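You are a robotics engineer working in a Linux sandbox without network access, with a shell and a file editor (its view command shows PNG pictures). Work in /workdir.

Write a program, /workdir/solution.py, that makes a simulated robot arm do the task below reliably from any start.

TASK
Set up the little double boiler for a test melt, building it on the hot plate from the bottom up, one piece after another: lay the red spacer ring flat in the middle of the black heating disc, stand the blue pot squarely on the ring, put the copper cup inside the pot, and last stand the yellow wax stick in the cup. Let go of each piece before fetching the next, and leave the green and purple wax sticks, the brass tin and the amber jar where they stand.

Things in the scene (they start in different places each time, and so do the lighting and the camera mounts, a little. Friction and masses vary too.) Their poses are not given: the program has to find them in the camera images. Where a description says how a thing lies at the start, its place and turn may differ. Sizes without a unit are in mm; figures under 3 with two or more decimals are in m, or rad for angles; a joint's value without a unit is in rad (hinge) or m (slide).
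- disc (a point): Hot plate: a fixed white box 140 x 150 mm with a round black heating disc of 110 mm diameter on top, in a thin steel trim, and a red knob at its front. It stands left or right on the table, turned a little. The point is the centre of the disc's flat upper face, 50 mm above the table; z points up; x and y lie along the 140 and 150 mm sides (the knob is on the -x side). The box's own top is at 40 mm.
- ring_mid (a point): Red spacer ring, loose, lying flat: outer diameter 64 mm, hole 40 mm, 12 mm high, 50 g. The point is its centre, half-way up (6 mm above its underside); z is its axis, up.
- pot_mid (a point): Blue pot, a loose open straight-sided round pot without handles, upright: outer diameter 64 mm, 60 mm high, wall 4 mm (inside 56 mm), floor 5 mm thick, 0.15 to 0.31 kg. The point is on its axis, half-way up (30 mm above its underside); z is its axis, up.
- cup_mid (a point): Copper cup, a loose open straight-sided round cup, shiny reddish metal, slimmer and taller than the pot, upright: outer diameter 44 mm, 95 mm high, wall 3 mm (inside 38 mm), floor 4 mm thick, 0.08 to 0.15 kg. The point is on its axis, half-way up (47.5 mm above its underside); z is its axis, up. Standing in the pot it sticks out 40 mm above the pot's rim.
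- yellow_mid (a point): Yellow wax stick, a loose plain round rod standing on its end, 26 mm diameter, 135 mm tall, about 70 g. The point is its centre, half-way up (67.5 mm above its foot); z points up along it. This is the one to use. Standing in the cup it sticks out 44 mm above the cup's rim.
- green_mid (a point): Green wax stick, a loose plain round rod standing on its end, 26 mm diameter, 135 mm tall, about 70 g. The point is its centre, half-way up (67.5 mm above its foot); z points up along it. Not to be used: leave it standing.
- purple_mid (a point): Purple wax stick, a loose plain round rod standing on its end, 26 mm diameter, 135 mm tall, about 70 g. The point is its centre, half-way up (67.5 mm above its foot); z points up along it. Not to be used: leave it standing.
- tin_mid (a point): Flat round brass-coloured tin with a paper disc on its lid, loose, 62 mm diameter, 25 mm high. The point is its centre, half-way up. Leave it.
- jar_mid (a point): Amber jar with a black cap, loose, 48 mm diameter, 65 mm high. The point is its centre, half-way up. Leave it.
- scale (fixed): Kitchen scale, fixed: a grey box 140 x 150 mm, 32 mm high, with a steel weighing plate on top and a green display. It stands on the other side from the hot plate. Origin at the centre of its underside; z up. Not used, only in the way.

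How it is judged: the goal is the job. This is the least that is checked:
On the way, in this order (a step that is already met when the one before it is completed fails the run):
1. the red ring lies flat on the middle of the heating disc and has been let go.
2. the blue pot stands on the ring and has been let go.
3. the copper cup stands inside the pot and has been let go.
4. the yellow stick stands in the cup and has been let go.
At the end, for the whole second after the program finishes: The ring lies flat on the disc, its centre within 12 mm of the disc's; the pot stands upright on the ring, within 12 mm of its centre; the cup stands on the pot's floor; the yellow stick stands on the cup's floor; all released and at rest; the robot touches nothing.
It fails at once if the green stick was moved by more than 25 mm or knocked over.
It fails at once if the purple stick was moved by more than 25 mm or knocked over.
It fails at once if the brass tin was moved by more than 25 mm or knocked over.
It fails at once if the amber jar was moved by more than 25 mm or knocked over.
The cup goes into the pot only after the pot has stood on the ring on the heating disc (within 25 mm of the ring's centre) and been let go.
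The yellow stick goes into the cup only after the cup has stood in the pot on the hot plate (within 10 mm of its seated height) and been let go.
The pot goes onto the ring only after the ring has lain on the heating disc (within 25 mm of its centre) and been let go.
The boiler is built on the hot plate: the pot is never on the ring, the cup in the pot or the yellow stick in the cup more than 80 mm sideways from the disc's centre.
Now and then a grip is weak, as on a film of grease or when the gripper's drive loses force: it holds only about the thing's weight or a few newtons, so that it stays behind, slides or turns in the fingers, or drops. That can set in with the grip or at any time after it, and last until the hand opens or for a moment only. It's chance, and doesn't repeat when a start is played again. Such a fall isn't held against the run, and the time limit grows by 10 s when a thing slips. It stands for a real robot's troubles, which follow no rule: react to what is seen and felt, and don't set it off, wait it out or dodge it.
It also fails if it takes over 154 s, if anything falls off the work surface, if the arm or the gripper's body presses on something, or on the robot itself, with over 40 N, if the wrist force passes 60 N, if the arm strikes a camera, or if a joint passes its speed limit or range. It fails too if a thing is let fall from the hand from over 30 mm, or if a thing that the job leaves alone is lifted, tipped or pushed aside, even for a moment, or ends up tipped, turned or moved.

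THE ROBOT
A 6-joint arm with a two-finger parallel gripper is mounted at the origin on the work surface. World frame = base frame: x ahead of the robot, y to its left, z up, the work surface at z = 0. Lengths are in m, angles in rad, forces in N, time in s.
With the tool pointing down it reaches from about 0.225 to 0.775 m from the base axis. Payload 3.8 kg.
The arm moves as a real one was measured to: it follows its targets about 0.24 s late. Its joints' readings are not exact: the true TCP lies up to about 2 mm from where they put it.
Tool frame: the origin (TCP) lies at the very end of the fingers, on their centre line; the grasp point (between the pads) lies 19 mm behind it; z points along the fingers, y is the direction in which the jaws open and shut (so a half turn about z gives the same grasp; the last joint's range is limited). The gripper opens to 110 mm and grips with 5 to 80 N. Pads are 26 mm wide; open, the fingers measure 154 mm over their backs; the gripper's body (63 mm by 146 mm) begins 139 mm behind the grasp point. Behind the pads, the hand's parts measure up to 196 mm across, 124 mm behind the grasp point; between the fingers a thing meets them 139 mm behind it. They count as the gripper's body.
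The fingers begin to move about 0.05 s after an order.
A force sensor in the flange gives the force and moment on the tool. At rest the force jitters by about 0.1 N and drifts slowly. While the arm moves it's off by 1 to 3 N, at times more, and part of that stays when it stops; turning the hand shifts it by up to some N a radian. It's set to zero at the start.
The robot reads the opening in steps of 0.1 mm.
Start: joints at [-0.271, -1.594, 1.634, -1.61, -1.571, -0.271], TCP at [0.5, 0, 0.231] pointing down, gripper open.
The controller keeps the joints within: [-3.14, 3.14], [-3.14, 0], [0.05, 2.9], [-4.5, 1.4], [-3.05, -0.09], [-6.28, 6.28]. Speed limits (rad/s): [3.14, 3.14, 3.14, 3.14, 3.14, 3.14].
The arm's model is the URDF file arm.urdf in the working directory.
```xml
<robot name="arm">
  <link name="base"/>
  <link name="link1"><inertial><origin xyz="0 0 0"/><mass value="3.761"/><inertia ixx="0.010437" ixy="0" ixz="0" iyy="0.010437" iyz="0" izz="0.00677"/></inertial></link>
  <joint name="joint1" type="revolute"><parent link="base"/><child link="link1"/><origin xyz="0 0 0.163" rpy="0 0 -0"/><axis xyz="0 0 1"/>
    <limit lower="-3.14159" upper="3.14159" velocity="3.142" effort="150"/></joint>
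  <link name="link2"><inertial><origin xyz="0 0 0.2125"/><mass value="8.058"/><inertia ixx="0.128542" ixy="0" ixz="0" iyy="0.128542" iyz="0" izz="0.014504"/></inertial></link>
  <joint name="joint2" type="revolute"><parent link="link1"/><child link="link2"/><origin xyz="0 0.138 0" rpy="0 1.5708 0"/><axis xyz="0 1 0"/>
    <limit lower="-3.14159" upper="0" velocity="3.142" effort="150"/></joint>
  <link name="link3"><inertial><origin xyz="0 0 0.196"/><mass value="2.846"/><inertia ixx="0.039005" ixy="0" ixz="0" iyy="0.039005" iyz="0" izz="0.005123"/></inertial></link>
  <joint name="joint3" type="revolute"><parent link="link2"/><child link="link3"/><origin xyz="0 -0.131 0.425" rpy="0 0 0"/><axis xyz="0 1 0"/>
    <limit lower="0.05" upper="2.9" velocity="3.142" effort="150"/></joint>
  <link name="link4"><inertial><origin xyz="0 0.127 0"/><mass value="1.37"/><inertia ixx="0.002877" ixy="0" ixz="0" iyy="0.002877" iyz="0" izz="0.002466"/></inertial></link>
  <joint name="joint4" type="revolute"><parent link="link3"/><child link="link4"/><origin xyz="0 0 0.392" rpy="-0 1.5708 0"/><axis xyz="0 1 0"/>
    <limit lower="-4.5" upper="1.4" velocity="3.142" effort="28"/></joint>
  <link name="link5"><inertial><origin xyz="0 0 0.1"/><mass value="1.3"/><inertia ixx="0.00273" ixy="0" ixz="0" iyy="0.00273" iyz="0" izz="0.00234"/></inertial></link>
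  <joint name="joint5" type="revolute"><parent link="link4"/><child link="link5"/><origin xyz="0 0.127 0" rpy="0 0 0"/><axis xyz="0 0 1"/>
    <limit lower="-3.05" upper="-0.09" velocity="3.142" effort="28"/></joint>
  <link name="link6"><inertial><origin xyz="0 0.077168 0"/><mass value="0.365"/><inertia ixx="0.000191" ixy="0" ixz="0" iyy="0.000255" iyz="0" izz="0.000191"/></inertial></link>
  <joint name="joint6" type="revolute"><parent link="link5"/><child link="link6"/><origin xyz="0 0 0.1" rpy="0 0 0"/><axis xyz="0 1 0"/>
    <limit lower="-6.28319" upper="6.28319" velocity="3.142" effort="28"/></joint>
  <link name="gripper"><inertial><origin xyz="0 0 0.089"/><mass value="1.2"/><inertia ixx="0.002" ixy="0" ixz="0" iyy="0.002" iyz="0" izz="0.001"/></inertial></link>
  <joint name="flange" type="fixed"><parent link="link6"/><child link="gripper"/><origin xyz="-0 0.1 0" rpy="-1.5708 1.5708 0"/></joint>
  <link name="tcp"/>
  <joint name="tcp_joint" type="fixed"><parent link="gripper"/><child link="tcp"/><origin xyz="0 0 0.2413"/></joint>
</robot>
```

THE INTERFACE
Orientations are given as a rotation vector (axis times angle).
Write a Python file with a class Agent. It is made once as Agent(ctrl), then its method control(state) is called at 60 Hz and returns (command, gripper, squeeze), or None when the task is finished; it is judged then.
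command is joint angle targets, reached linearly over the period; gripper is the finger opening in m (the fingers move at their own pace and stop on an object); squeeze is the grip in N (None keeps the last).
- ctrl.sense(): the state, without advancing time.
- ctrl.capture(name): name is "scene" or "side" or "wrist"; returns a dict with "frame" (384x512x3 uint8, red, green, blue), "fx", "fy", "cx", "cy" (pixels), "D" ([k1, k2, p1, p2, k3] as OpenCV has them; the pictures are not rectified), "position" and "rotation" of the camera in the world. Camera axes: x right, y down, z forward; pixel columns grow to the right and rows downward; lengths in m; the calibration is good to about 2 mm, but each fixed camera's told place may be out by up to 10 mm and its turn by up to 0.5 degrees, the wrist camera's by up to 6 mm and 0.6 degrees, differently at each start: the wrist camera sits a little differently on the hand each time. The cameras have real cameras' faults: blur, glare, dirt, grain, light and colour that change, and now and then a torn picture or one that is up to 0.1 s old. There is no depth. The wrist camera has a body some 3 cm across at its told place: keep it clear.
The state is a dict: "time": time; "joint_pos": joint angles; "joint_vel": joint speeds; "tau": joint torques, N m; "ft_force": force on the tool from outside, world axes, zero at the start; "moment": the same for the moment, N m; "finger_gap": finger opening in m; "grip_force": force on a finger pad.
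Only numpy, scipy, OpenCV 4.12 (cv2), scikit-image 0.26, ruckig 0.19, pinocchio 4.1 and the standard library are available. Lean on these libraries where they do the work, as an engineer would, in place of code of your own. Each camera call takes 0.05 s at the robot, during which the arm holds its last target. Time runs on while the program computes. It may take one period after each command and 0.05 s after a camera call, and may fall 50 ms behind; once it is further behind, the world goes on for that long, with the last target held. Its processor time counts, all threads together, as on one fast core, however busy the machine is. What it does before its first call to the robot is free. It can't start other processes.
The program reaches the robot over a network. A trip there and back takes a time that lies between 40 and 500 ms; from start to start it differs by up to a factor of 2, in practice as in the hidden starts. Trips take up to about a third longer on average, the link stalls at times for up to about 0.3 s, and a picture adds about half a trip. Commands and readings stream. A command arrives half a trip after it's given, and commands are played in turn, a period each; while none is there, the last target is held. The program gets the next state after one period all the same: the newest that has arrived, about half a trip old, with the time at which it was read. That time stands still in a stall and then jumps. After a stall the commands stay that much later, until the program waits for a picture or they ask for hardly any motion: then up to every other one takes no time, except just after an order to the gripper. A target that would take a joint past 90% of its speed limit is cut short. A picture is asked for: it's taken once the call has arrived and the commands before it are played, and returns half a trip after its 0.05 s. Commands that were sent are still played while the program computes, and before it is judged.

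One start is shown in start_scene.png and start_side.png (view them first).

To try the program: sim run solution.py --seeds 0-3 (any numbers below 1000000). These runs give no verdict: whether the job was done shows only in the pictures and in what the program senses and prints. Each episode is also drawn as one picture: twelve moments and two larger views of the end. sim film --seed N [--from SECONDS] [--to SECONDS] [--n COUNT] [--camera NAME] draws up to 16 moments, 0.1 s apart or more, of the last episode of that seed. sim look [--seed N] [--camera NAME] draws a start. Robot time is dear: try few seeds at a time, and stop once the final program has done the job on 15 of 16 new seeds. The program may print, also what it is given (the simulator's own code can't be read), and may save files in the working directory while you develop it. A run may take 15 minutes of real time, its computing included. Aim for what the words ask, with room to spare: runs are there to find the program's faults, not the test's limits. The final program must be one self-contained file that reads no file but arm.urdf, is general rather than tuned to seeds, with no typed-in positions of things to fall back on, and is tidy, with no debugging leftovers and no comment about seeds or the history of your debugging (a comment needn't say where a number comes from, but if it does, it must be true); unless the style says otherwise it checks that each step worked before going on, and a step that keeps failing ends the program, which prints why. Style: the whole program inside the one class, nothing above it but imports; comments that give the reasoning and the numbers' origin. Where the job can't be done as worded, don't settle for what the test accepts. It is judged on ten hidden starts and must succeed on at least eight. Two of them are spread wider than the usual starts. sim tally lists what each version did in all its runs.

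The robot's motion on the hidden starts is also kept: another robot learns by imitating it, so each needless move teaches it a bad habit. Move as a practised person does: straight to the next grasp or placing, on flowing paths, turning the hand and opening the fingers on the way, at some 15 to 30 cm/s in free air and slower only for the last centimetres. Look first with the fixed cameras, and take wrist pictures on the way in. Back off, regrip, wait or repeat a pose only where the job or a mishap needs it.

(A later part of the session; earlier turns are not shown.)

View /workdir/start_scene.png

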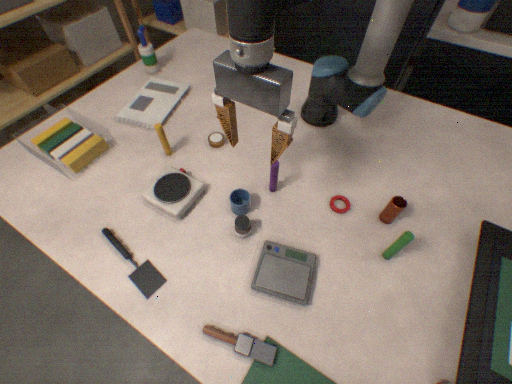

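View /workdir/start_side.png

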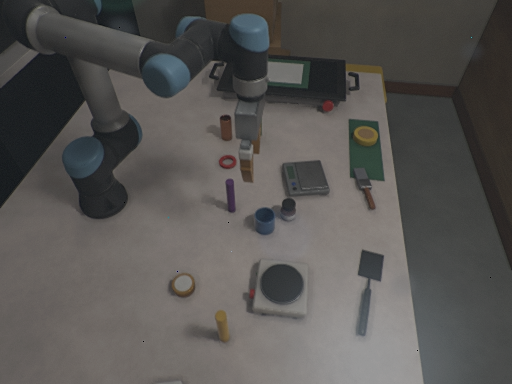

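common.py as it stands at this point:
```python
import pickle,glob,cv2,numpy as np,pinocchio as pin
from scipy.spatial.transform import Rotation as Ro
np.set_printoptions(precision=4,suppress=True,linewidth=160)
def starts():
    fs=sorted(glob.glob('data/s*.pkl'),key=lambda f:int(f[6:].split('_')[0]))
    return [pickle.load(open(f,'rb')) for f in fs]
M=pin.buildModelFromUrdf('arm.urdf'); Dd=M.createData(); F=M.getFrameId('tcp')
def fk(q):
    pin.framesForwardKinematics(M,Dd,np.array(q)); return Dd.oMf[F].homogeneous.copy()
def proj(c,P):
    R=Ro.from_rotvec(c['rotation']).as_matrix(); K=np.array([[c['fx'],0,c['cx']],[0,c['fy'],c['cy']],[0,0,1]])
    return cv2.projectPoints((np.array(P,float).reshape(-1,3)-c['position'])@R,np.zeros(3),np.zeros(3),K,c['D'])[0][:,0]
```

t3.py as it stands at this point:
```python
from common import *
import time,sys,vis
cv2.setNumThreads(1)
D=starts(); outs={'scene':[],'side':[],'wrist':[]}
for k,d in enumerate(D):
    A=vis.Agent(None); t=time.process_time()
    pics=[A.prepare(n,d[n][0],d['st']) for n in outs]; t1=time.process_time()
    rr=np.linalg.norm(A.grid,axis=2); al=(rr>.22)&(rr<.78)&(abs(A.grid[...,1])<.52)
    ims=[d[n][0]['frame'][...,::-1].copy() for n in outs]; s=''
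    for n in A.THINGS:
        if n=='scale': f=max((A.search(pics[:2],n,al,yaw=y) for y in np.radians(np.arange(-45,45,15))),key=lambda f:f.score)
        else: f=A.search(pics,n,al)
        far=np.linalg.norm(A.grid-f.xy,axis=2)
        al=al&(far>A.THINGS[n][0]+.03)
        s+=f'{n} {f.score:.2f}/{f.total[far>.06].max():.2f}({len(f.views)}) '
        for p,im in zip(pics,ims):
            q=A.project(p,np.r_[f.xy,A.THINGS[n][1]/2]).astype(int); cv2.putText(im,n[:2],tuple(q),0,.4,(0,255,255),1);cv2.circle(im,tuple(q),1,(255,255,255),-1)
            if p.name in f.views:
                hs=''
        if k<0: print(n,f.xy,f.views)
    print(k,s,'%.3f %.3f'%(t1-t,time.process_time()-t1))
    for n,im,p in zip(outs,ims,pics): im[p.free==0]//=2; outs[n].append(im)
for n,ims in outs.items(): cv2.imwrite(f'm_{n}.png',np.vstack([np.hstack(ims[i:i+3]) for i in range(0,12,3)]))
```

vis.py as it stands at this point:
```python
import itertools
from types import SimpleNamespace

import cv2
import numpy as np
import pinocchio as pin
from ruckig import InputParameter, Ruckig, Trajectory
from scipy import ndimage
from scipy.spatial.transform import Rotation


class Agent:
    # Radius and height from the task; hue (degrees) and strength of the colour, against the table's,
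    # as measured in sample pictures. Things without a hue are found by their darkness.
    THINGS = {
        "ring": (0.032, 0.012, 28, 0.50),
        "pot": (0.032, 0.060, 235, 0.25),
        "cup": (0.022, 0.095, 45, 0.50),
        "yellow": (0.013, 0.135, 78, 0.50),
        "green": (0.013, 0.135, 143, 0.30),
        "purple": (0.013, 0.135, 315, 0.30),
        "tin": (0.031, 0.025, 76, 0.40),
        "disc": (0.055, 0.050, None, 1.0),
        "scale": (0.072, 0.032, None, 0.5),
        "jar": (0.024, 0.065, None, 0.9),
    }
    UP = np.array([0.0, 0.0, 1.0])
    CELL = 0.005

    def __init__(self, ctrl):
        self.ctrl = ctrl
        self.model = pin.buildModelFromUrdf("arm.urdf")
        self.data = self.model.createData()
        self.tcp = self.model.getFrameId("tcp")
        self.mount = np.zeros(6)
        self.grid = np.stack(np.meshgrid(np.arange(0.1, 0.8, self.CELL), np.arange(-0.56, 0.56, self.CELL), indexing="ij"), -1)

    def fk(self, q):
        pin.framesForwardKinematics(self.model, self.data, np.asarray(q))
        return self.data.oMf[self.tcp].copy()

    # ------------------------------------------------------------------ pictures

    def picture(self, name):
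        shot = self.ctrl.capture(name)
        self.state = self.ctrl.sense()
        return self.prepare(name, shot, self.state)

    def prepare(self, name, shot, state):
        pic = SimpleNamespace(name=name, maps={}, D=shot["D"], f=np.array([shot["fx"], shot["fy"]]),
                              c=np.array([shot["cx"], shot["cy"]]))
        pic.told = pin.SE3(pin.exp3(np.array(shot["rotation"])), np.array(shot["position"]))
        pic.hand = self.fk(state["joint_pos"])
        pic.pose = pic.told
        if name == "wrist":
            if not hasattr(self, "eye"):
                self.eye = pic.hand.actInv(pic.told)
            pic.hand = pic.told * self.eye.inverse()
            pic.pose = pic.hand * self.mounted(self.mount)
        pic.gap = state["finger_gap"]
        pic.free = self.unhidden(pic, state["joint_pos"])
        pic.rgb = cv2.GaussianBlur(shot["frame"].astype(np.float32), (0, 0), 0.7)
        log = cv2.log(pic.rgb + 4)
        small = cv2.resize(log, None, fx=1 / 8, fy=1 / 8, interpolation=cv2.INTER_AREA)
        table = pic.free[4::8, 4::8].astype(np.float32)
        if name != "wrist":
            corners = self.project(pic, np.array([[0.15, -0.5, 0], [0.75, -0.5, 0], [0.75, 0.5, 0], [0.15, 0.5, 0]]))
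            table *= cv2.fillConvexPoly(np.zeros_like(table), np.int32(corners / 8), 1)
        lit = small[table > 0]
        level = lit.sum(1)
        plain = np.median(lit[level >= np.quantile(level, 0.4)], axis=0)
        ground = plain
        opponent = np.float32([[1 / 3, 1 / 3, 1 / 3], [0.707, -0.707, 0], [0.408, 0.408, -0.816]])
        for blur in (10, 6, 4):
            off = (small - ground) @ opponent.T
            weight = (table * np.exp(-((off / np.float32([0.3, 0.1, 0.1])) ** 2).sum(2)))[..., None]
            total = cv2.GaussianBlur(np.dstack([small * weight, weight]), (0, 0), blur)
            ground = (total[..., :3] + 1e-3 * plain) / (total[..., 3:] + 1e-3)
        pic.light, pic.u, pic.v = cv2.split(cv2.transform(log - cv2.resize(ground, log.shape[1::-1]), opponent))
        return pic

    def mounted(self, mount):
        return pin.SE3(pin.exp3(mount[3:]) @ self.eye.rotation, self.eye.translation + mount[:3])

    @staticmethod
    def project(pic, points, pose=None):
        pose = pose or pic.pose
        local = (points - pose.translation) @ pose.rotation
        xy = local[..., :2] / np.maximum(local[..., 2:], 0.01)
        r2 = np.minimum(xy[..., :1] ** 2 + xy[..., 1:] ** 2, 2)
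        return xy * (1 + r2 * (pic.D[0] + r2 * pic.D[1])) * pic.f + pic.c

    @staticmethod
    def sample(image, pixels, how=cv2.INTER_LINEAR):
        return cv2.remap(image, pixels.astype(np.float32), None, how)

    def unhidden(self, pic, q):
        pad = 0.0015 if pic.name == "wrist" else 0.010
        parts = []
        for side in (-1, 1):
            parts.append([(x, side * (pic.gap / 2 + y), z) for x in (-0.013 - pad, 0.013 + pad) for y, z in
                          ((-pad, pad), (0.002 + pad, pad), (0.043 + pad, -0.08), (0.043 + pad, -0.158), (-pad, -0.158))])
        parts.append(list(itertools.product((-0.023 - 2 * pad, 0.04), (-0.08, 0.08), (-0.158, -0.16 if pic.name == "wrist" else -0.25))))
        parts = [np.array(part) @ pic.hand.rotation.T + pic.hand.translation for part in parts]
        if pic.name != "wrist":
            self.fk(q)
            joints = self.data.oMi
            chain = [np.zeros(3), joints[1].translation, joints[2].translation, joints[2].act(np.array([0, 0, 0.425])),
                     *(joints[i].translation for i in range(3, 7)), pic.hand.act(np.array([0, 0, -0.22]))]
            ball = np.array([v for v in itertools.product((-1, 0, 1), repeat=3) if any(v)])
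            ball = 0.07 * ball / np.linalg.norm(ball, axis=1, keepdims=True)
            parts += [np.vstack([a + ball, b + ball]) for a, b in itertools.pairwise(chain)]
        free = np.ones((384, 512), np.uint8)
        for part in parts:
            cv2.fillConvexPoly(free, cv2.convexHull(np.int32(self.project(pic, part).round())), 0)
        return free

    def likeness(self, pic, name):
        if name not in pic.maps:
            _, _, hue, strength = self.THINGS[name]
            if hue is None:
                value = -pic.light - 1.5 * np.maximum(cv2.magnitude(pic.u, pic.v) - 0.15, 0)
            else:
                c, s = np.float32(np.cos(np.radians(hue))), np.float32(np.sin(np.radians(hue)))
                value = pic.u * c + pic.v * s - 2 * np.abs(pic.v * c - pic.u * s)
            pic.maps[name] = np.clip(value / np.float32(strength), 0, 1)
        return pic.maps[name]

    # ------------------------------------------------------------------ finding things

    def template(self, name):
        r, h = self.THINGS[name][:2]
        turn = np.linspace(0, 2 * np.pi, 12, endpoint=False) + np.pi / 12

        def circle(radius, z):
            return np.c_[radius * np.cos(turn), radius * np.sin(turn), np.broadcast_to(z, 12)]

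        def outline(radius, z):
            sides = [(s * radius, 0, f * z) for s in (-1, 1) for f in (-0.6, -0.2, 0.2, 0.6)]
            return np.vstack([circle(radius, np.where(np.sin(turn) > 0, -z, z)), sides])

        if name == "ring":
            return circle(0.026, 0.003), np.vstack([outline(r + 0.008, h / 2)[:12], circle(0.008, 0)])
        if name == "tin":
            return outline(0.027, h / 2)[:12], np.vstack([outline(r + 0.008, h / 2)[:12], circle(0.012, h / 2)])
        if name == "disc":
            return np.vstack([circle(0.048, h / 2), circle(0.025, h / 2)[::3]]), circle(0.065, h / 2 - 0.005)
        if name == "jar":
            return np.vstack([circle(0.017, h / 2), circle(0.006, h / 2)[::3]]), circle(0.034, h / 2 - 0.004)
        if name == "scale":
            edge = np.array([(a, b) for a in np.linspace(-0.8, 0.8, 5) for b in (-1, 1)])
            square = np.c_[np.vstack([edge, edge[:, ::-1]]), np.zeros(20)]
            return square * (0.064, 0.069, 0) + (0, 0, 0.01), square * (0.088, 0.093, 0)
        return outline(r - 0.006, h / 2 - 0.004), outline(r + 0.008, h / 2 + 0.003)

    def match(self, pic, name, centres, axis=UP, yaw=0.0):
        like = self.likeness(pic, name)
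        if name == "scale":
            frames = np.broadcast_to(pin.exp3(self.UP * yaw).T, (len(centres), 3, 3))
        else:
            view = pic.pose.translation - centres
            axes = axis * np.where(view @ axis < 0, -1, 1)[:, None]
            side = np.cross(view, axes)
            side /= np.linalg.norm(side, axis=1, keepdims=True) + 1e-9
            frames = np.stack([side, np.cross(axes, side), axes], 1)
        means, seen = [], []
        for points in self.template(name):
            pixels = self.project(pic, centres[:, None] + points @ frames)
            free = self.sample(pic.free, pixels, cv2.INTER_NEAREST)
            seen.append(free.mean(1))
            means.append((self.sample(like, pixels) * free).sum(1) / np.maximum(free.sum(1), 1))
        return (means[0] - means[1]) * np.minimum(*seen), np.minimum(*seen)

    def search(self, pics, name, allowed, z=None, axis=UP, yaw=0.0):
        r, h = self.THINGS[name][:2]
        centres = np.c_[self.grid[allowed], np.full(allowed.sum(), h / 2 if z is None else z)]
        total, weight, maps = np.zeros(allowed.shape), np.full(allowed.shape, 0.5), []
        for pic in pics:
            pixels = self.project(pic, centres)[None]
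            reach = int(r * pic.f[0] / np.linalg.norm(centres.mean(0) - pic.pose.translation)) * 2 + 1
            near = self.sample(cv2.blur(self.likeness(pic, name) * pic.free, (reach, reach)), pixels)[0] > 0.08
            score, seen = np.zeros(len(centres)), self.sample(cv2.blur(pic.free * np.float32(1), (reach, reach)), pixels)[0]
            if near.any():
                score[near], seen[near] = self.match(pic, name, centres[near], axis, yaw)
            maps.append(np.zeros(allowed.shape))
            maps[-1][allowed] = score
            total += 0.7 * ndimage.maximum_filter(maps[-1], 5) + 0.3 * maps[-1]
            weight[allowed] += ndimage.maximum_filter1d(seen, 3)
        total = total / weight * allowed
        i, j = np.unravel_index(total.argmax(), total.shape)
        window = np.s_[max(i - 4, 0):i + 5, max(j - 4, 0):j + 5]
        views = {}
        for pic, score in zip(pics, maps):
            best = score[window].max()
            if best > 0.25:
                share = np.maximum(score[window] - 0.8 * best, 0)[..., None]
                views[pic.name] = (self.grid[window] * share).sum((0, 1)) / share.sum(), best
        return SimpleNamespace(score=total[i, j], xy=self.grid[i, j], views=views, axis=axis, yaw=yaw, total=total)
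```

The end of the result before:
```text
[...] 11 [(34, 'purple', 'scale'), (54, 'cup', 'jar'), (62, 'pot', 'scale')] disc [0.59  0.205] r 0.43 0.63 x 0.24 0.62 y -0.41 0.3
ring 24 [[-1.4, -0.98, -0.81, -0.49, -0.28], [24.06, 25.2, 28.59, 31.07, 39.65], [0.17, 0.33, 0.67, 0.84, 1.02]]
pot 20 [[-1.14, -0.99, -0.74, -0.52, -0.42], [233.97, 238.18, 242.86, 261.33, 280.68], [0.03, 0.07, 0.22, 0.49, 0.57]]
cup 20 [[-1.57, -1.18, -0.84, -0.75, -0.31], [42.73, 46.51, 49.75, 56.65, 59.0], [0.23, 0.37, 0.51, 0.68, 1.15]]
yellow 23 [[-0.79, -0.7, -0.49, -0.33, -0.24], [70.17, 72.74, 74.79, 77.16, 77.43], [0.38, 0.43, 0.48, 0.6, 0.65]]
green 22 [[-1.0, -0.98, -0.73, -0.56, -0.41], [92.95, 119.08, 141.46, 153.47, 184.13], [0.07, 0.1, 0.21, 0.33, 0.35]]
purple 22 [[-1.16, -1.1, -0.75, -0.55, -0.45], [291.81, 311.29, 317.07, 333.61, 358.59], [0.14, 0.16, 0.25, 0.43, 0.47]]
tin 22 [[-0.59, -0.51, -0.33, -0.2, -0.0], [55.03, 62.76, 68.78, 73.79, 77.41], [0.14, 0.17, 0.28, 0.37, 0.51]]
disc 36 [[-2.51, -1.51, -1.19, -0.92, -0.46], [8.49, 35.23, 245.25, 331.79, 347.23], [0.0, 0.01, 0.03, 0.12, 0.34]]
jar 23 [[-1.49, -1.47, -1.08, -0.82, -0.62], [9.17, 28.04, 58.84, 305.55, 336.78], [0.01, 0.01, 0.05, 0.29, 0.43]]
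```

```bash
cd /workdir; python - <<'E'
s=open('vis.py').read()
a=s.index("    def picture(self"); b=s.index("    def search(self")
mid=s[a:b]
mid=mid.replace("""            _, _, hue, strength = self.THINGS[name]
""","""            hue, spread, strength = self.THINGS[name][2:]
""").replace("- 2 * np.abs(pic.v * c - pic.u * s)","- np.abs(pic.v * c - pic.u * s) / np.float32(np.tan(np.radians(spread)))")
mid=mid.replace("""        pic.light, pic.u, pic.v = cv2.split(cv2.transform(log - cv2.resize(ground, log.shape[1::-1]), opponent))
""","""        relative = log - cv2.resize(ground, log.shape[1::-1])
        pic.light, pic.u, pic.v = cv2.split(cv2.transform(relative, opponent))
        pic.edges = cv2.transform(cv2.exp(relative), opponent * np.float32([[1], [2], [2]]))
""").replace("pic.rgb = cv2.GaussianBlur(shot[\"frame\"].astype(np.float32), (0, 0), 0.7)\n        log = cv2.log(pic.rgb + 4)","log = cv2.log(cv2.GaussianBlur(shot[\"frame\"].astype(np.float32), (0, 0), 0.7) + 4)")
head='''import itertools
from types import SimpleNamespace

import cv2
import numpy as np
import pinocchio as pin
from ruckig import InputParameter, Ruckig, Trajectory


class Agent:
    THINGS = {
        "ring": (0.032, 0.012, 28, 27, 0.45),
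        "cup": (0.022, 0.095, 48, 27, 0.40),
        "yellow": (0.013, 0.135, 76, 27, 0.40),
        "pot": (0.032, 0.060, 243, 55, 0.15),
        "green": (0.013, 0.135, 140, 55, 0.15),
        "purple": (0.013, 0.135, 320, 50, 0.18),
        "tin": (0.031, 0.025, 70, 30, 0.28),
        "disc": (0.055, 0.050, None, None, 1.0),
        "scale": (0.072, 0.032, None, None, 0.5),
        "jar": (0.024, 0.065, None, None, 0.9),
    }
    PIECES = {
        "ring": SimpleNamespace(base="disc", seat=0.050, rim=0.050, tips=0.003, bore=0.020, squeeze=18),
        "pot": SimpleNamespace(base="ring", seat=0.062, rim=0.062, tips=0.016, bore=0.028, squeeze=20),
        "cup": SimpleNamespace(base="pot", seat=0.067, rim=0.122, tips=0.061, bore=0.019, squeeze=15),
        "yellow": SimpleNamespace(base="cup", seat=0.071, rim=0.162, tips=0.097, bore=None, squeeze=15),
    }
    UP = np.array([0.0, 0.0, 1.0])
    DOWN = np.diag([-1.0, 1.0, -1.0])
    CELL = 0.005
    DT = 1 / 60

    class Stuck(Exception):
        pass

    def __init__(self, ctrl):
        self.ctrl = ctrl
        cv2.setNumThreads(1)
        self.model = pin.buildModelFromUrdf("arm.urdf")
        self.data = self.model.createData()
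        self.tcp = self.model.getFrameId("tcp")
        self.mount = np.zeros(6)
        self.eye = None
        self.grid = np.stack(np.meshgrid(np.arange(0.1, 0.8, self.CELL), np.arange(-0.56, 0.56, self.CELL), indexing="ij"), -1)
        self.radius = np.linalg.norm(self.grid, axis=2)
        self.at = {}
        self.turn = {}
        self.bias = {}
        self.placed = []
        self.held = None
        self.script = self.job()
        self.steps = np.zeros((0, 5))
        self.state = ctrl.sense()
        self.q = np.array(self.state["joint_pos"])
        self.pose = np.r_[self.fk(self.q).translation, 0, 0]
        self.opening, self.squeeze = 0.11, 20

    def control(self, state):
        self.state = state
        try:
            next(self.script)
        except StopIteration:
            return None
        except self.Stuck as reason:
            print("Giving up:", reason)
            return None
        if len(self.steps):
            self.pose = self.pose + self.steps[0]
            self.steps = self.steps[1:]
            self.q = self.ik(self.pose, self.q)[0]
        return self.q, self.opening, self.squeeze

    def note(self, *words):
        print(f"{self.state['time']:6.2f} s", *words)

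    # ------------------------------------------------------------------ kinematics

    def fk(self, q):
        pin.framesForwardKinematics(self.model, self.data, np.asarray(q))
        return self.data.oMf[self.tcp].copy()

    def frame(self, pose):
        return pin.SE3(pin.rpy.rpyToMatrix(0, pose[4], pose[3]) @ self.DOWN, np.array(pose[:3]))

    def ik(self, pose, q, rounds=3):
        goal = self.frame(pose)
        for _ in range(rounds):
            error = pin.log6(self.fk(q).actInv(goal)).vector
            jac = pin.computeFrameJacobian(self.model, self.data, q, self.tcp)
            step = jac.T @ np.linalg.solve(jac @ jac.T + 1e-5 * np.eye(6), error)
            q = np.clip(q + step / max(1, np.abs(step).max() / 0.4), self.model.lowerPositionLimit + 0.03, self.model.upperPositionLimit - 0.03)
        return q, np.linalg.norm(error)

    # ------------------------------------------------------------------ pictures

'''
tail='''    def search(self, pics, name, allowed, z=None, axis=UP, yaw=0.0):
        r, h, hue = self.THINGS[name][:3]
        if r > 0.05:
            allowed = allowed.copy()
            allowed[::2] = allowed[:, ::2] = False
        centres = np.c_[self.grid[allowed], np.full(allowed.sum(), h / 2 if z is None else z)]
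        total, weight, maps = np.zeros(allowed.shape, np.float32), np.full(allowed.shape, 0.5), []
        for pic in pics:
            shifted = centres + np.r_[self.bias.get(pic.name, (0, 0)), 0]
            pixels = self.project(pic, shifted)[None]
            size = (int(r * pic.f[0] / np.linalg.norm(centres.mean(0) - pic.pose.translation)) * 2 + 1,) * 2
            near = self.sample(cv2.blur(self.likeness(pic, name) * pic.free, size), pixels)[0] > (0.12 if hue else 0.3)
            score, seen = np.zeros(len(centres)), self.sample(cv2.blur(pic.free * np.float32(1), size), pixels)[0]
            if near.any():
                score[near], seen[near] = self.match(pic, name, shifted[near], axis, yaw)
            maps.append(np.zeros_like(total))
            maps[-1][allowed] = score
            total += 0.7 * cv2.dilate(maps[-1], np.ones((5, 5))) + 0.3 * maps[-1]
            weight[allowed] += seen
        total = total / weight * allowed
        i, j = np.unravel_index(total.argmax(), total.shape)
        window = np.s_[max(i - 4, 0):i + 5, max(j - 4, 0):j + 5]
        views = {}
        for pic, score in zip(pics, maps):
            best = score[window].max()
            if best > 0.25:
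                share = np.maximum(score[window] - 0.75 * best, 0)[..., None]
                views[pic.name] = (self.grid[window] * share).sum((0, 1)) / share.sum(), best
        return SimpleNamespace(score=total[i, j], xy=self.grid[i, j], views=views, axis=axis, yaw=yaw, total=total)

    def blend(self, found):
        if not found.views:
            return found.xy
        return np.average([xy - self.bias.get(camera, 0) for camera, (xy, _) in found.views.items()], axis=0,
                          weights=[score ** 2 for _, score in found.views.values()])

    def survey(self):
        pics = [self.picture(name) for name in ("scene", "side", "wrist")]
        self.calibrate(pics[2])
        allowed = (self.radius > 0.25) & (self.radius < 0.79) & (np.abs(self.grid[..., 1]) < 0.53)
        found = {}
        for name, (r, *_) in self.THINGS.items():
            if name == "scale":
                other = allowed & (self.grid[..., 1] * found["disc"].xy[1] < 0)
                rough = self.search(pics[:2], name, other)
                other &= np.linalg.norm(self.grid - rough.xy, axis=2) < 0.05
                found[name] = max((self.search(pics[:2], name, other, yaw=yaw) for yaw in np.radians(range(-45, 45, 10))), key=lambda f: f.score)
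            else:
                found[name] = self.search(pics, name, allowed)
            allowed = allowed & (np.linalg.norm(self.grid - found[name].xy, axis=2) > r + 0.025)
        for camera in ("scene", "side"):
            offsets = [f.views[camera][0] - f.views["wrist"][0] for f in found.values() if {camera, "wrist"} <= f.views.keys()]
            self.bias[camera] = np.median(offsets, axis=0) if offsets else np.zeros(2)
        self.at = {name: self.blend(f) for name, f in found.items()}
        self.turn["scale"] = found["scale"].yaw
        angles = np.radians(np.arange(-60, 61, 3))
        knob = np.c_[self.at["disc"] - 0.077 * np.c_[np.cos(angles), np.sin(angles)], np.full(len(angles), 0.02)]
        red = sum(self.sample(cv2.blur(self.likeness(pic, "ring") * pic.free, (5, 5)), self.project(pic, knob + np.r_[self.bias.get(pic.name, (0, 0)), 0])[None])[0] for pic in pics)
        self.turn["disc"] = angles[red.argmax()]
        self.found = found
        return pics

    # ------------------------------------------------------------------ measuring things

    def align(self, pic, outline, sigma, reach, free=None):
        """outline(params) -> pixels (n, 2, 2): a point and one just further along its edge"""
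        count = len(sigma)
        pairs = outline(np.zeros(count))
        start, along = pairs[:, 0], pairs[:, 1] - pairs[:, 0]
        normal = along[:, ::-1] * (1, -1) / np.linalg.norm(along, axis=1, keepdims=True)
        jac = np.stack([(outline(step)[:, 0] - start) / 1e-4 for step in 1e-4 * np.eye(count)]).reshape(count, -1)

        def rate(params, width):
            pixels = start + (params @ jac).reshape(len(params), -1, 2)
            change = self.sample(pic.edges, pixels + width * normal) - self.sample(pic.edges, pixels - width * normal)
            edge = np.sqrt(np.einsum("ijk,ijk->ij", change, change))
            edge = edge / (edge + 0.15)
            seen = np.ones_like(edge) if free is None else self.sample(free, pixels, cv2.INTER_NEAREST)
            quality = ((edge - 0.2) * seen).sum(1) / np.maximum(seen.sum(1), 0.6 * len(start))
            return quality - 0.004 * ((params / sigma) ** 2).sum(1), quality

        across = (jac.reshape(count, -1, 2) * normal).sum(2)
        axes = [np.linspace(-r, r, 2 * int(np.ceil(r * np.sqrt((a ** 2).mean()) / 1.0)) + 1) for r, a in zip(reach, across)]
        trials = np.stack(np.meshgrid(*axes), -1).reshape(-1, count)
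        best = trials[rate(trials, 1.2)[0].argmax()]
        whiten = np.linalg.inv(np.linalg.cholesky(across @ across.T / len(start) + np.diag(0.3 / np.square(sigma))))
        stencil = np.array(list(itertools.product((0, -1, 1), repeat=count))) @ whiten
        for size in (0.8, 0.5, 0.5, 0.3, 0.3, 0.15, 0.15, 0.07):
            score, quality = rate(best + size * stencil, 0.8)
            best = best + size * stencil[score.argmax()]
        return best, quality[score.argmax()]

    def calibrate(self, pic):
        points = []
        for side in (-1, 1):
            y = pic.gap / 2 - 0.0004
            for a, b, n in (((-0.0126, y, 0), (0.0126, y, 0), 14), ((0.0126, y, 0), (0.0126, y, -0.05), 10),
                            ((-0.0126, y + 0.001, 0), (-0.0126, y + 0.025, -0.05), 14)):
                share = np.linspace(0.1, 0.9, n)[:, None, None] + np.array([[0], [0.01]])
                points.append((np.array(a) + share * np.subtract(b, a)) * (1, side, 1))
        points = np.vstack(points)
        mount = self.mount
        for reach in ((0.009, 0.009, 0.004, 0), (0.001, 0.001, 0.002, 0)):
            spread = np.eye(6)[[0, 1, 2, 5]]
            change, quality = self.align(pic, lambda p: self.project(pic, points, self.mounted(mount + p @ spread)), (0.005, 0.005, 0.004, 0.008), reach)
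            mount = mount + change @ spread
        self.mount = mount
        pic.pose = pic.hand * self.mounted(mount)
        self.note("mount", (mount * 1e3).round(1), round(quality, 2))

    def contour(self, name, centre, axis, eye, hidden):
        r, h = self.THINGS[name][:2]
        view = eye - centre
        side = np.cross(view, axis)
        side /= np.linalg.norm(side)
        toward = np.cross(axis, side)

        def arc(radius, z, start, stop, n):
            turn = np.linspace(start, stop, n, endpoint=False)[:, None, None] + np.array([[0], [0.01]])
            return radius * (np.cos(turn) * toward + np.sin(turn) * side) + z * axis

        parts = [arc(r, h / 2, 0, 2 * np.pi, 48)]
        if name == "disc":
            return parts[0]
        if self.PIECES[name].bore:
            parts.append(arc(self.PIECES[name].bore, h / 2, 0, 2 * np.pi, 40))
        if view @ toward > r:
            limb = np.arccos(r / (view @ toward))
            if not hidden:
                parts.append(arc(r, -h / 2, -limb, limb, 12))
            if h > 0.05:
                for angle in (-limb, limb):
                    z = np.linspace(-h / 2 + hidden, h / 2, 8)[:, None, None] + np.array([[0], [0.001]])
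                    parts.append(r * (np.cos(angle) * toward + np.sin(angle) * side) + z * axis)
        return np.vstack(parts)

    def measure(self, pic, name, centre, reach, rise=0.002, hidden=0.0):
        """Wrist picture -> centre of the upright thing near `centre`."""
        centre = np.array(centre)
        if reach > 0.008:
            span = np.arange(-reach, reach + 1e-6, 0.003)
            trials = centre + np.stack(np.meshgrid(span, span, [0]), -1).reshape(-1, 3)
            centre = trials[self.match(pic, name, trials)[0].argmax()]
        for span in (0.007, 0.001):
            points = centre + self.contour(name, centre, self.UP, pic.pose.translation, hidden)
            change, quality = self.align(pic, lambda p: self.project(pic, points + p), (0.006, 0.006, rise), (span, span, 0), pic.free)
            centre = centre + change
        return SimpleNamespace(centre=centre, quality=quality, colour=self.match(pic, name, centre[None])[0][0])

    # ------------------------------------------------------------------ room for the hand

    def hull(self, gap, load=None):
        points = [(x, side * (gap / 2 + f * min(0.004 + 0.48 * d, 0.043)), -d) for d in (0, 0.02, 0.04, 0.06, 0.08, 0.11)
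                  for side in (-1, 1) for x in (-0.014, 0.014) for f in (0, 0.5, 1)]
        points += itertools.product((-0.016, 0.016), np.linspace(-0.098, 0.098, 9), (-0.143,))
        points += itertools.product((-0.032, 0, 0.032), np.linspace(-0.073, 0.073, 7), (-0.158, -0.2, -0.24))
        points += itertools.product((-0.09, -0.06), (-0.02, 0.01), (-0.205, -0.235))
        return np.vstack([points, load]) if load is not None else np.array(points)

    def distances(self, xy, skip=()):
        gaps, tops = [], []
        for name, at in self.at.items():
            if name in skip:
                continue
            r, h = self.THINGS[name][:2]
            tops.append(h + (self.PIECES[name].seat if name in self.placed else 0))
            if name in self.turn:
                local = (xy - at) @ pin.rpy.rpyToMatrix(0, 0, self.turn[name])[:2, :2]
                knob = 0.007 * (name == "disc")
                gaps.append(np.linalg.norm(np.maximum(np.abs(local + (knob, 0)) - (0.07 + knob, 0.075), 0), axis=-1))
            else:
                gaps.append(np.linalg.norm(xy - at, axis=-1) - r)
        return np.stack(gaps, -1), np.array(tops)

    def sweep(self, poses, hull):
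        return np.array([hull @ self.frame(pose).rotation.T + pose[:3] for pose in poses])

    def clearance(self, poses, hull, skip):
        points = self.sweep(poses, hull)
        gaps, tops = self.distances(points[..., :2], skip)
        return np.maximum(gaps, 3 * (points[..., 2:] - tops)).min((1, 2))

    def floor(self, poses, hull, skip=(), margin=0.015):
        points = self.sweep(poses * (1, 1, 0, 1, 1), hull)
        gaps, tops = self.distances(points[..., :2], skip)
        return (np.where(gaps < margin, tops, 0).max(2) - points[..., 2]).max(1) + 0.015

    def best_yaw(self, xyz, gap, skip):
        radial = np.arctan2(xyz[1], xyz[0])
        yaws = self.pose[3] + np.radians(np.arange(-180, 181, 10))
        yaws = yaws[np.abs(yaws - radial) < 2.3]
        room = self.clearance(np.array([[*xyz, yaw, 0] for yaw in yaws]), self.hull(gap), skip)
        best = (np.minimum(room, 0.028) - 0.004 * np.abs(yaws - self.pose[3])).argmax()
        return yaws[best], room[best]

    # ------------------------------------------------------------------ moving

    def profile(self, distance, speed, accel=0.9):
        if distance < 1e-6:
            return np.ones(1)
        goal, curve = InputParameter(1), Trajectory(1)
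        goal.target_position = [distance]
        goal.max_velocity, goal.max_acceleration, goal.max_jerk = [speed], [accel], [accel * 7]
        Ruckig(1).calculate(goal, curve)
        times = np.linspace(0, curve.duration, int(curve.duration / self.DT) + 2)
        return np.diff([curve.at_time(t)[0][0] for t in times]) / distance

    def add(self, change, profile, delay=0):
        end = delay + len(profile)
        self.steps = np.pad(self.steps, ((0, max(end - len(self.steps), 0)), (0, 0)))
        self.steps[delay:end] += np.outer(profile, np.r_[change, np.zeros(5 - len(change))])

    def goal(self):
        return self.pose + self.steps.sum(0)

    def travel(self, target, hull, skip=(), above=0.0):
        start = self.goal()
        change = (target - start) * (1, 1, 0, 1, 1)
        length = np.linalg.norm(change[:2])
        across = self.profile(max(length, 0.2 * abs(change[3]), 0.3 * abs(change[4])), 0.28, 0.7)
        done = np.cumsum(across)
        shares = np.linspace(0, 1, 25)
        floor = self.floor(start + shares[:, None] * change, hull, skip)
        top = max(floor.max(), start[2], target[2] + above)
        need = np.interp(done, shares, floor)
        moved = done * max(length, 0.08 * abs(change[3]), 0.2 * abs(change[4]))
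        need[(moved < 0.002) | (moved > moved[-1] - 0.002)] = 0
        up, down = self.profile(top - start[2], 0.25), self.profile(top - target[2], 0.22, 0.7)
        rising = start[2] + (top - start[2]) * np.cumsum(up)
        falling = top - (top - target[2]) * np.cumsum(down)
        ticks = np.arange(len(across))
        wait = max(0, (np.searchsorted(rising, need - 1e-6) - ticks).max())
        drop = wait + max(len(across) + min(10, len(down) // 2) - len(down), (ticks - np.searchsorted(-falling, -need + 1e-6)).max())
        drop = max(drop, len(up) - 6)
        self.add((0, 0, top - start[2]), up)
        self.add(change, across, wait)
        self.add((0, 0, target[2] - top), down, drop)

    def run(self, left=0, until=None):
        while len(self.steps) > left:
            if until and until():
                return False
            yield
        return True

    def wait(self, seconds, until=None):
        for _ in range(round(seconds / self.DT)):
            if until and until():
                return True
            yield
        return False

    def hand(self):
        return self.fk(self.state["joint_pos"])

    def arrived(self, tolerance):
        return np.linalg.norm(self.hand().translation - self.goal()[:3]) < tolerance

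    # ------------------------------------------------------------------ the job

    def fetch(self, name):
        r, h = self.THINGS[name][:2]
        piece = self.PIECES[name]
        gap = 2 * r + 0.026
        yaw, room = self.best_yaw(np.r_[self.at[name], piece.tips], gap, [name])
        self.note("fetch", name, self.at[name].round(4), round(yaw, 2), round(room, 3))
        hover = np.r_[self.at[name], h + 0.025, yaw, 0]
        self.travel(hover, self.hull(max(gap, self.opening)), above=0.04)
        yield from self.run(len(self.steps) - 40)
        self.opening = gap
        yield from self.run(4)
        pic = self.picture("wrist")
        seen = self.measure(pic, name, np.r_[self.at[name], h / 2], 0.021, 0.004)
        self.note("seen", ((seen.centre - np.r_[self.at[name], h / 2]) * 1e3).round(1), round(seen.quality, 2), round(seen.colour, 2))
        self.at[name] = seen.centre[:2]
        shift = self.at[name] - self.goal()[:2]
        self.add(shift, self.profile(np.linalg.norm(shift), 0.1, 0.4))
        drop = self.goal()[2] - piece.tips
        self.add((0, 0, -drop), self.profile(drop, 0.14, 0.5))
        yield from self.run()
        yield from self.wait(1, lambda: self.arrived(0.004))
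        self.opening, self.squeeze = 0.0, piece.squeeze
        yield from self.wait(1.5, lambda: self.state["grip_force"] > 0.7 * piece.squeeze)
        self.note("grip", self.state["finger_gap"], self.state["grip_force"])
        self.picture("wrist")

    def deliver(self, name):
        r, h = self.THINGS[name][:2]
        piece = self.PIECES[name]
        target = self.at[piece.base]
        gap = 2 * r + 0.02
        yaw, room = self.best_yaw(np.r_[target, piece.seat + piece.tips], gap, ["disc", name, *self.placed])
        turn = np.linspace(0, 2 * np.pi, 12, endpoint=False)
        load = np.c_[r * np.cos(turn), r * np.sin(turn), np.full(12, piece.tips)]
        self.travel(np.r_[target, piece.rim + piece.tips + 0.02, yaw, 0], self.hull(2 * r, load), [name], above=0.015)
        yield from self.run(4)
        pic = self.picture("wrist")
        expect = pic.hand.translation + (0, 0, h / 2 - piece.tips)
        seen = self.measure(pic, name, expect, 0.0)
        self.note("in hand", ((seen.centre - expect) * 1e3).round(1), round(seen.quality, 2), round(seen.colour, 2), self.state["finger_gap"])
        drop = self.goal()[2] - piece.seat - piece.tips - 0.002
        self.add((0, 0, -drop), self.profile(drop, 0.12, 0.4))
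        yield from self.run(8)
        self.add((0, 0, -0.006), np.full(60, 1 / 60))
        base = self.state["ft_force"][2]
        yield from self.run(0, lambda: self.state["ft_force"][2] - base > 5)
        self.note("touch", round((self.hand().translation[2] - piece.seat - piece.tips) * 1e3, 1), self.state["ft_force"][2] - base)
        self.steps = self.steps[:0]
        self.add((0, 0, self.hand().translation[2] - self.pose[2]), np.full(4, 1 / 4))
        self.opening = gap
        yield from self.wait(1, lambda: self.state["finger_gap"] > gap - 0.006)
        pic = self.picture("wrist")
        expect = np.r_[target, piece.seat + h / 2]
        seen = self.measure(pic, name, expect, 0.0, hidden=piece.rim - piece.seat)
        self.note("placed", ((seen.centre - expect) * 1e3).round(1), round(seen.quality, 2), round(seen.colour, 2))
        self.at[name] = seen.centre[:2]
        self.placed.append(name)

    def job(self):
        pics = self.survey()
        seen = self.measure(pics[2], "disc", np.r_[self.at["disc"], 0.025], 0.0)
        self.note("disc", self.at["disc"], seen)
        for name in self.PIECES:
            yield from self.fetch(name)
            yield from self.deliver(name)
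        self.add((0, 0, 0.07), self.profile(0.07, 0.2))
        yield from self.run()
'''
open('solution.py','w').write(head+mid+tail)
E
cat > devtail.py <<'E'


import pickle as _pk, time as _tm, os as _os
_Base = Agent
class Agent(_Base):
    def __init__(self, ctrl):
        self._log=[]; self._pics=[]; self._notes=[]; self._calls=[]
        super().__init__(ctrl)
    def prepare(self, name, shot, state):
        self._pics.append((name,shot,state,dict(self.at),self.mount.copy(),list(self.placed)))
        pic=super().prepare(name,shot,state); pic.idx=len(self._pics)-1
        return pic
    def measure(self,pic,*a,**k):
        r=super().measure(pic,*a,**k); self._calls.append((pic.idx,'measure',a,k,r)); return r
    def control(self, state):
        t=_tm.process_time()
        try: out=super().control(state)
        except Exception:
            import traceback; print(traceback.format_exc()); out=None
        self._log.append((state,self.pose.copy(),self.q.copy(),self.opening,_tm.process_time()-t))
        if out is None:
            for n in ('scene','side','wrist'): self._pics.append((n,self.ctrl.capture(n),self.ctrl.sense(),dict(self.at),self.mount.copy(),list(self.placed)))
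            key='%06d'%int(1e6*abs(self._pics[0][1]['position'][0]))
            _pk.dump(dict(log=self._log,pics=self._pics,calls=self._calls),open('data/r%s.pkl'%key,'wb')); print('KEY',key)
        return out
E
cat > go.sh <<'E'
#!/bin/bash
cd /workdir; cat solution.py devtail.py > dev.py; sim run dev.py --seeds $1 2>&1 | tee -a runs.log
E
chmod +x go.sh
cat > t3.py <<'E'
from common import *
import time,sys,solution
D=starts(); outs={'scene':[],'side':[],'wrist':[]}
class C:
    def __init__(s,d): s.d=d
    def sense(s): return s.d['st']
    def capture(s,n): return s.d[n][0]
for k,d in enumerate(D):
    A=solution.Agent(C(d)); t=time.process_time(); pics=A.survey(); t=time.process_time()-t
    s=''
    for n,f in A.found.items(): s+=f'{n} {f.score:.2f}/{f.total[np.linalg.norm(A.grid-f.xy,axis=2)>.06].max():.2f}({len(f.views)}) '
    print(k,s,'%.2f'%t,A.bias,A.turn)
    print('   rooms',[np.round(A.best_yaw(np.r_[A.at[n],p.tips],2*A.THINGS[n][0]+.026,[n]),3) for n,p in A.PIECES.items()])
    for p in pics:
        im=d[p.name][0]['frame'][...,::-1].copy()
        for n in A.at:
            r,h=A.THINGS[n][:2];a=np.linspace(0,6.28,16);P=np.c_[r*np.cos(a),r*np.sin(a),a*0+h]
            if n in A.turn: P=np.array([[-.07,-.075,h-.008],[.07,-.075,h-.008],[.07,.075,h-.008],[-.07,.075,h-.008]])@pin.rpy.rpyToMatrix(0,0,A.turn[n]).T
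            cv2.polylines(im,[np.int32(A.project(p,P+np.r_[A.at[n]+A.bias.get(p.name,0),0])*16)],True,(0,255,255),1,cv2.LINE_AA,4)
        outs[p.name].append(im)
for n,ims in outs.items(): cv2.imwrite(f'm_{n}.png',np.vstack([np.hstack(ims[i:i+3]) for i in range(0,12,3)]))
E
python t3.py
```

View /workdir/m_wrist.png

```text
Traceback (most recent call last):
  File "/workdir/t3.py", line 9, in <module>
    A=solution.Agent(C(d)); t=time.process_time(); pics=A.survey(); t=time.process_time()-t
                                                        ~~~~~~~~^^
  File "/workdir/solution.py", line 265, in survey
    pics = [self.picture(name) for name in ("scene", "side", "wrist")]
            ~~~~~~~~~~~~^^^^^^
  File "/workdir/solution.py", line 100, in picture
    return self.prepare(name, shot, self.state)
           ~~~~~~~~~~~~^^^^^^^^^^^^^^^^^^^^^^^^
  File "/workdir/solution.py", line 111, in prepare
    pic.hand = pic.told * self.eye.inverse()
                          ^^^^^^^^^^^^^^^^
AttributeError: 'NoneType' object has no attribute 'inverse'
```

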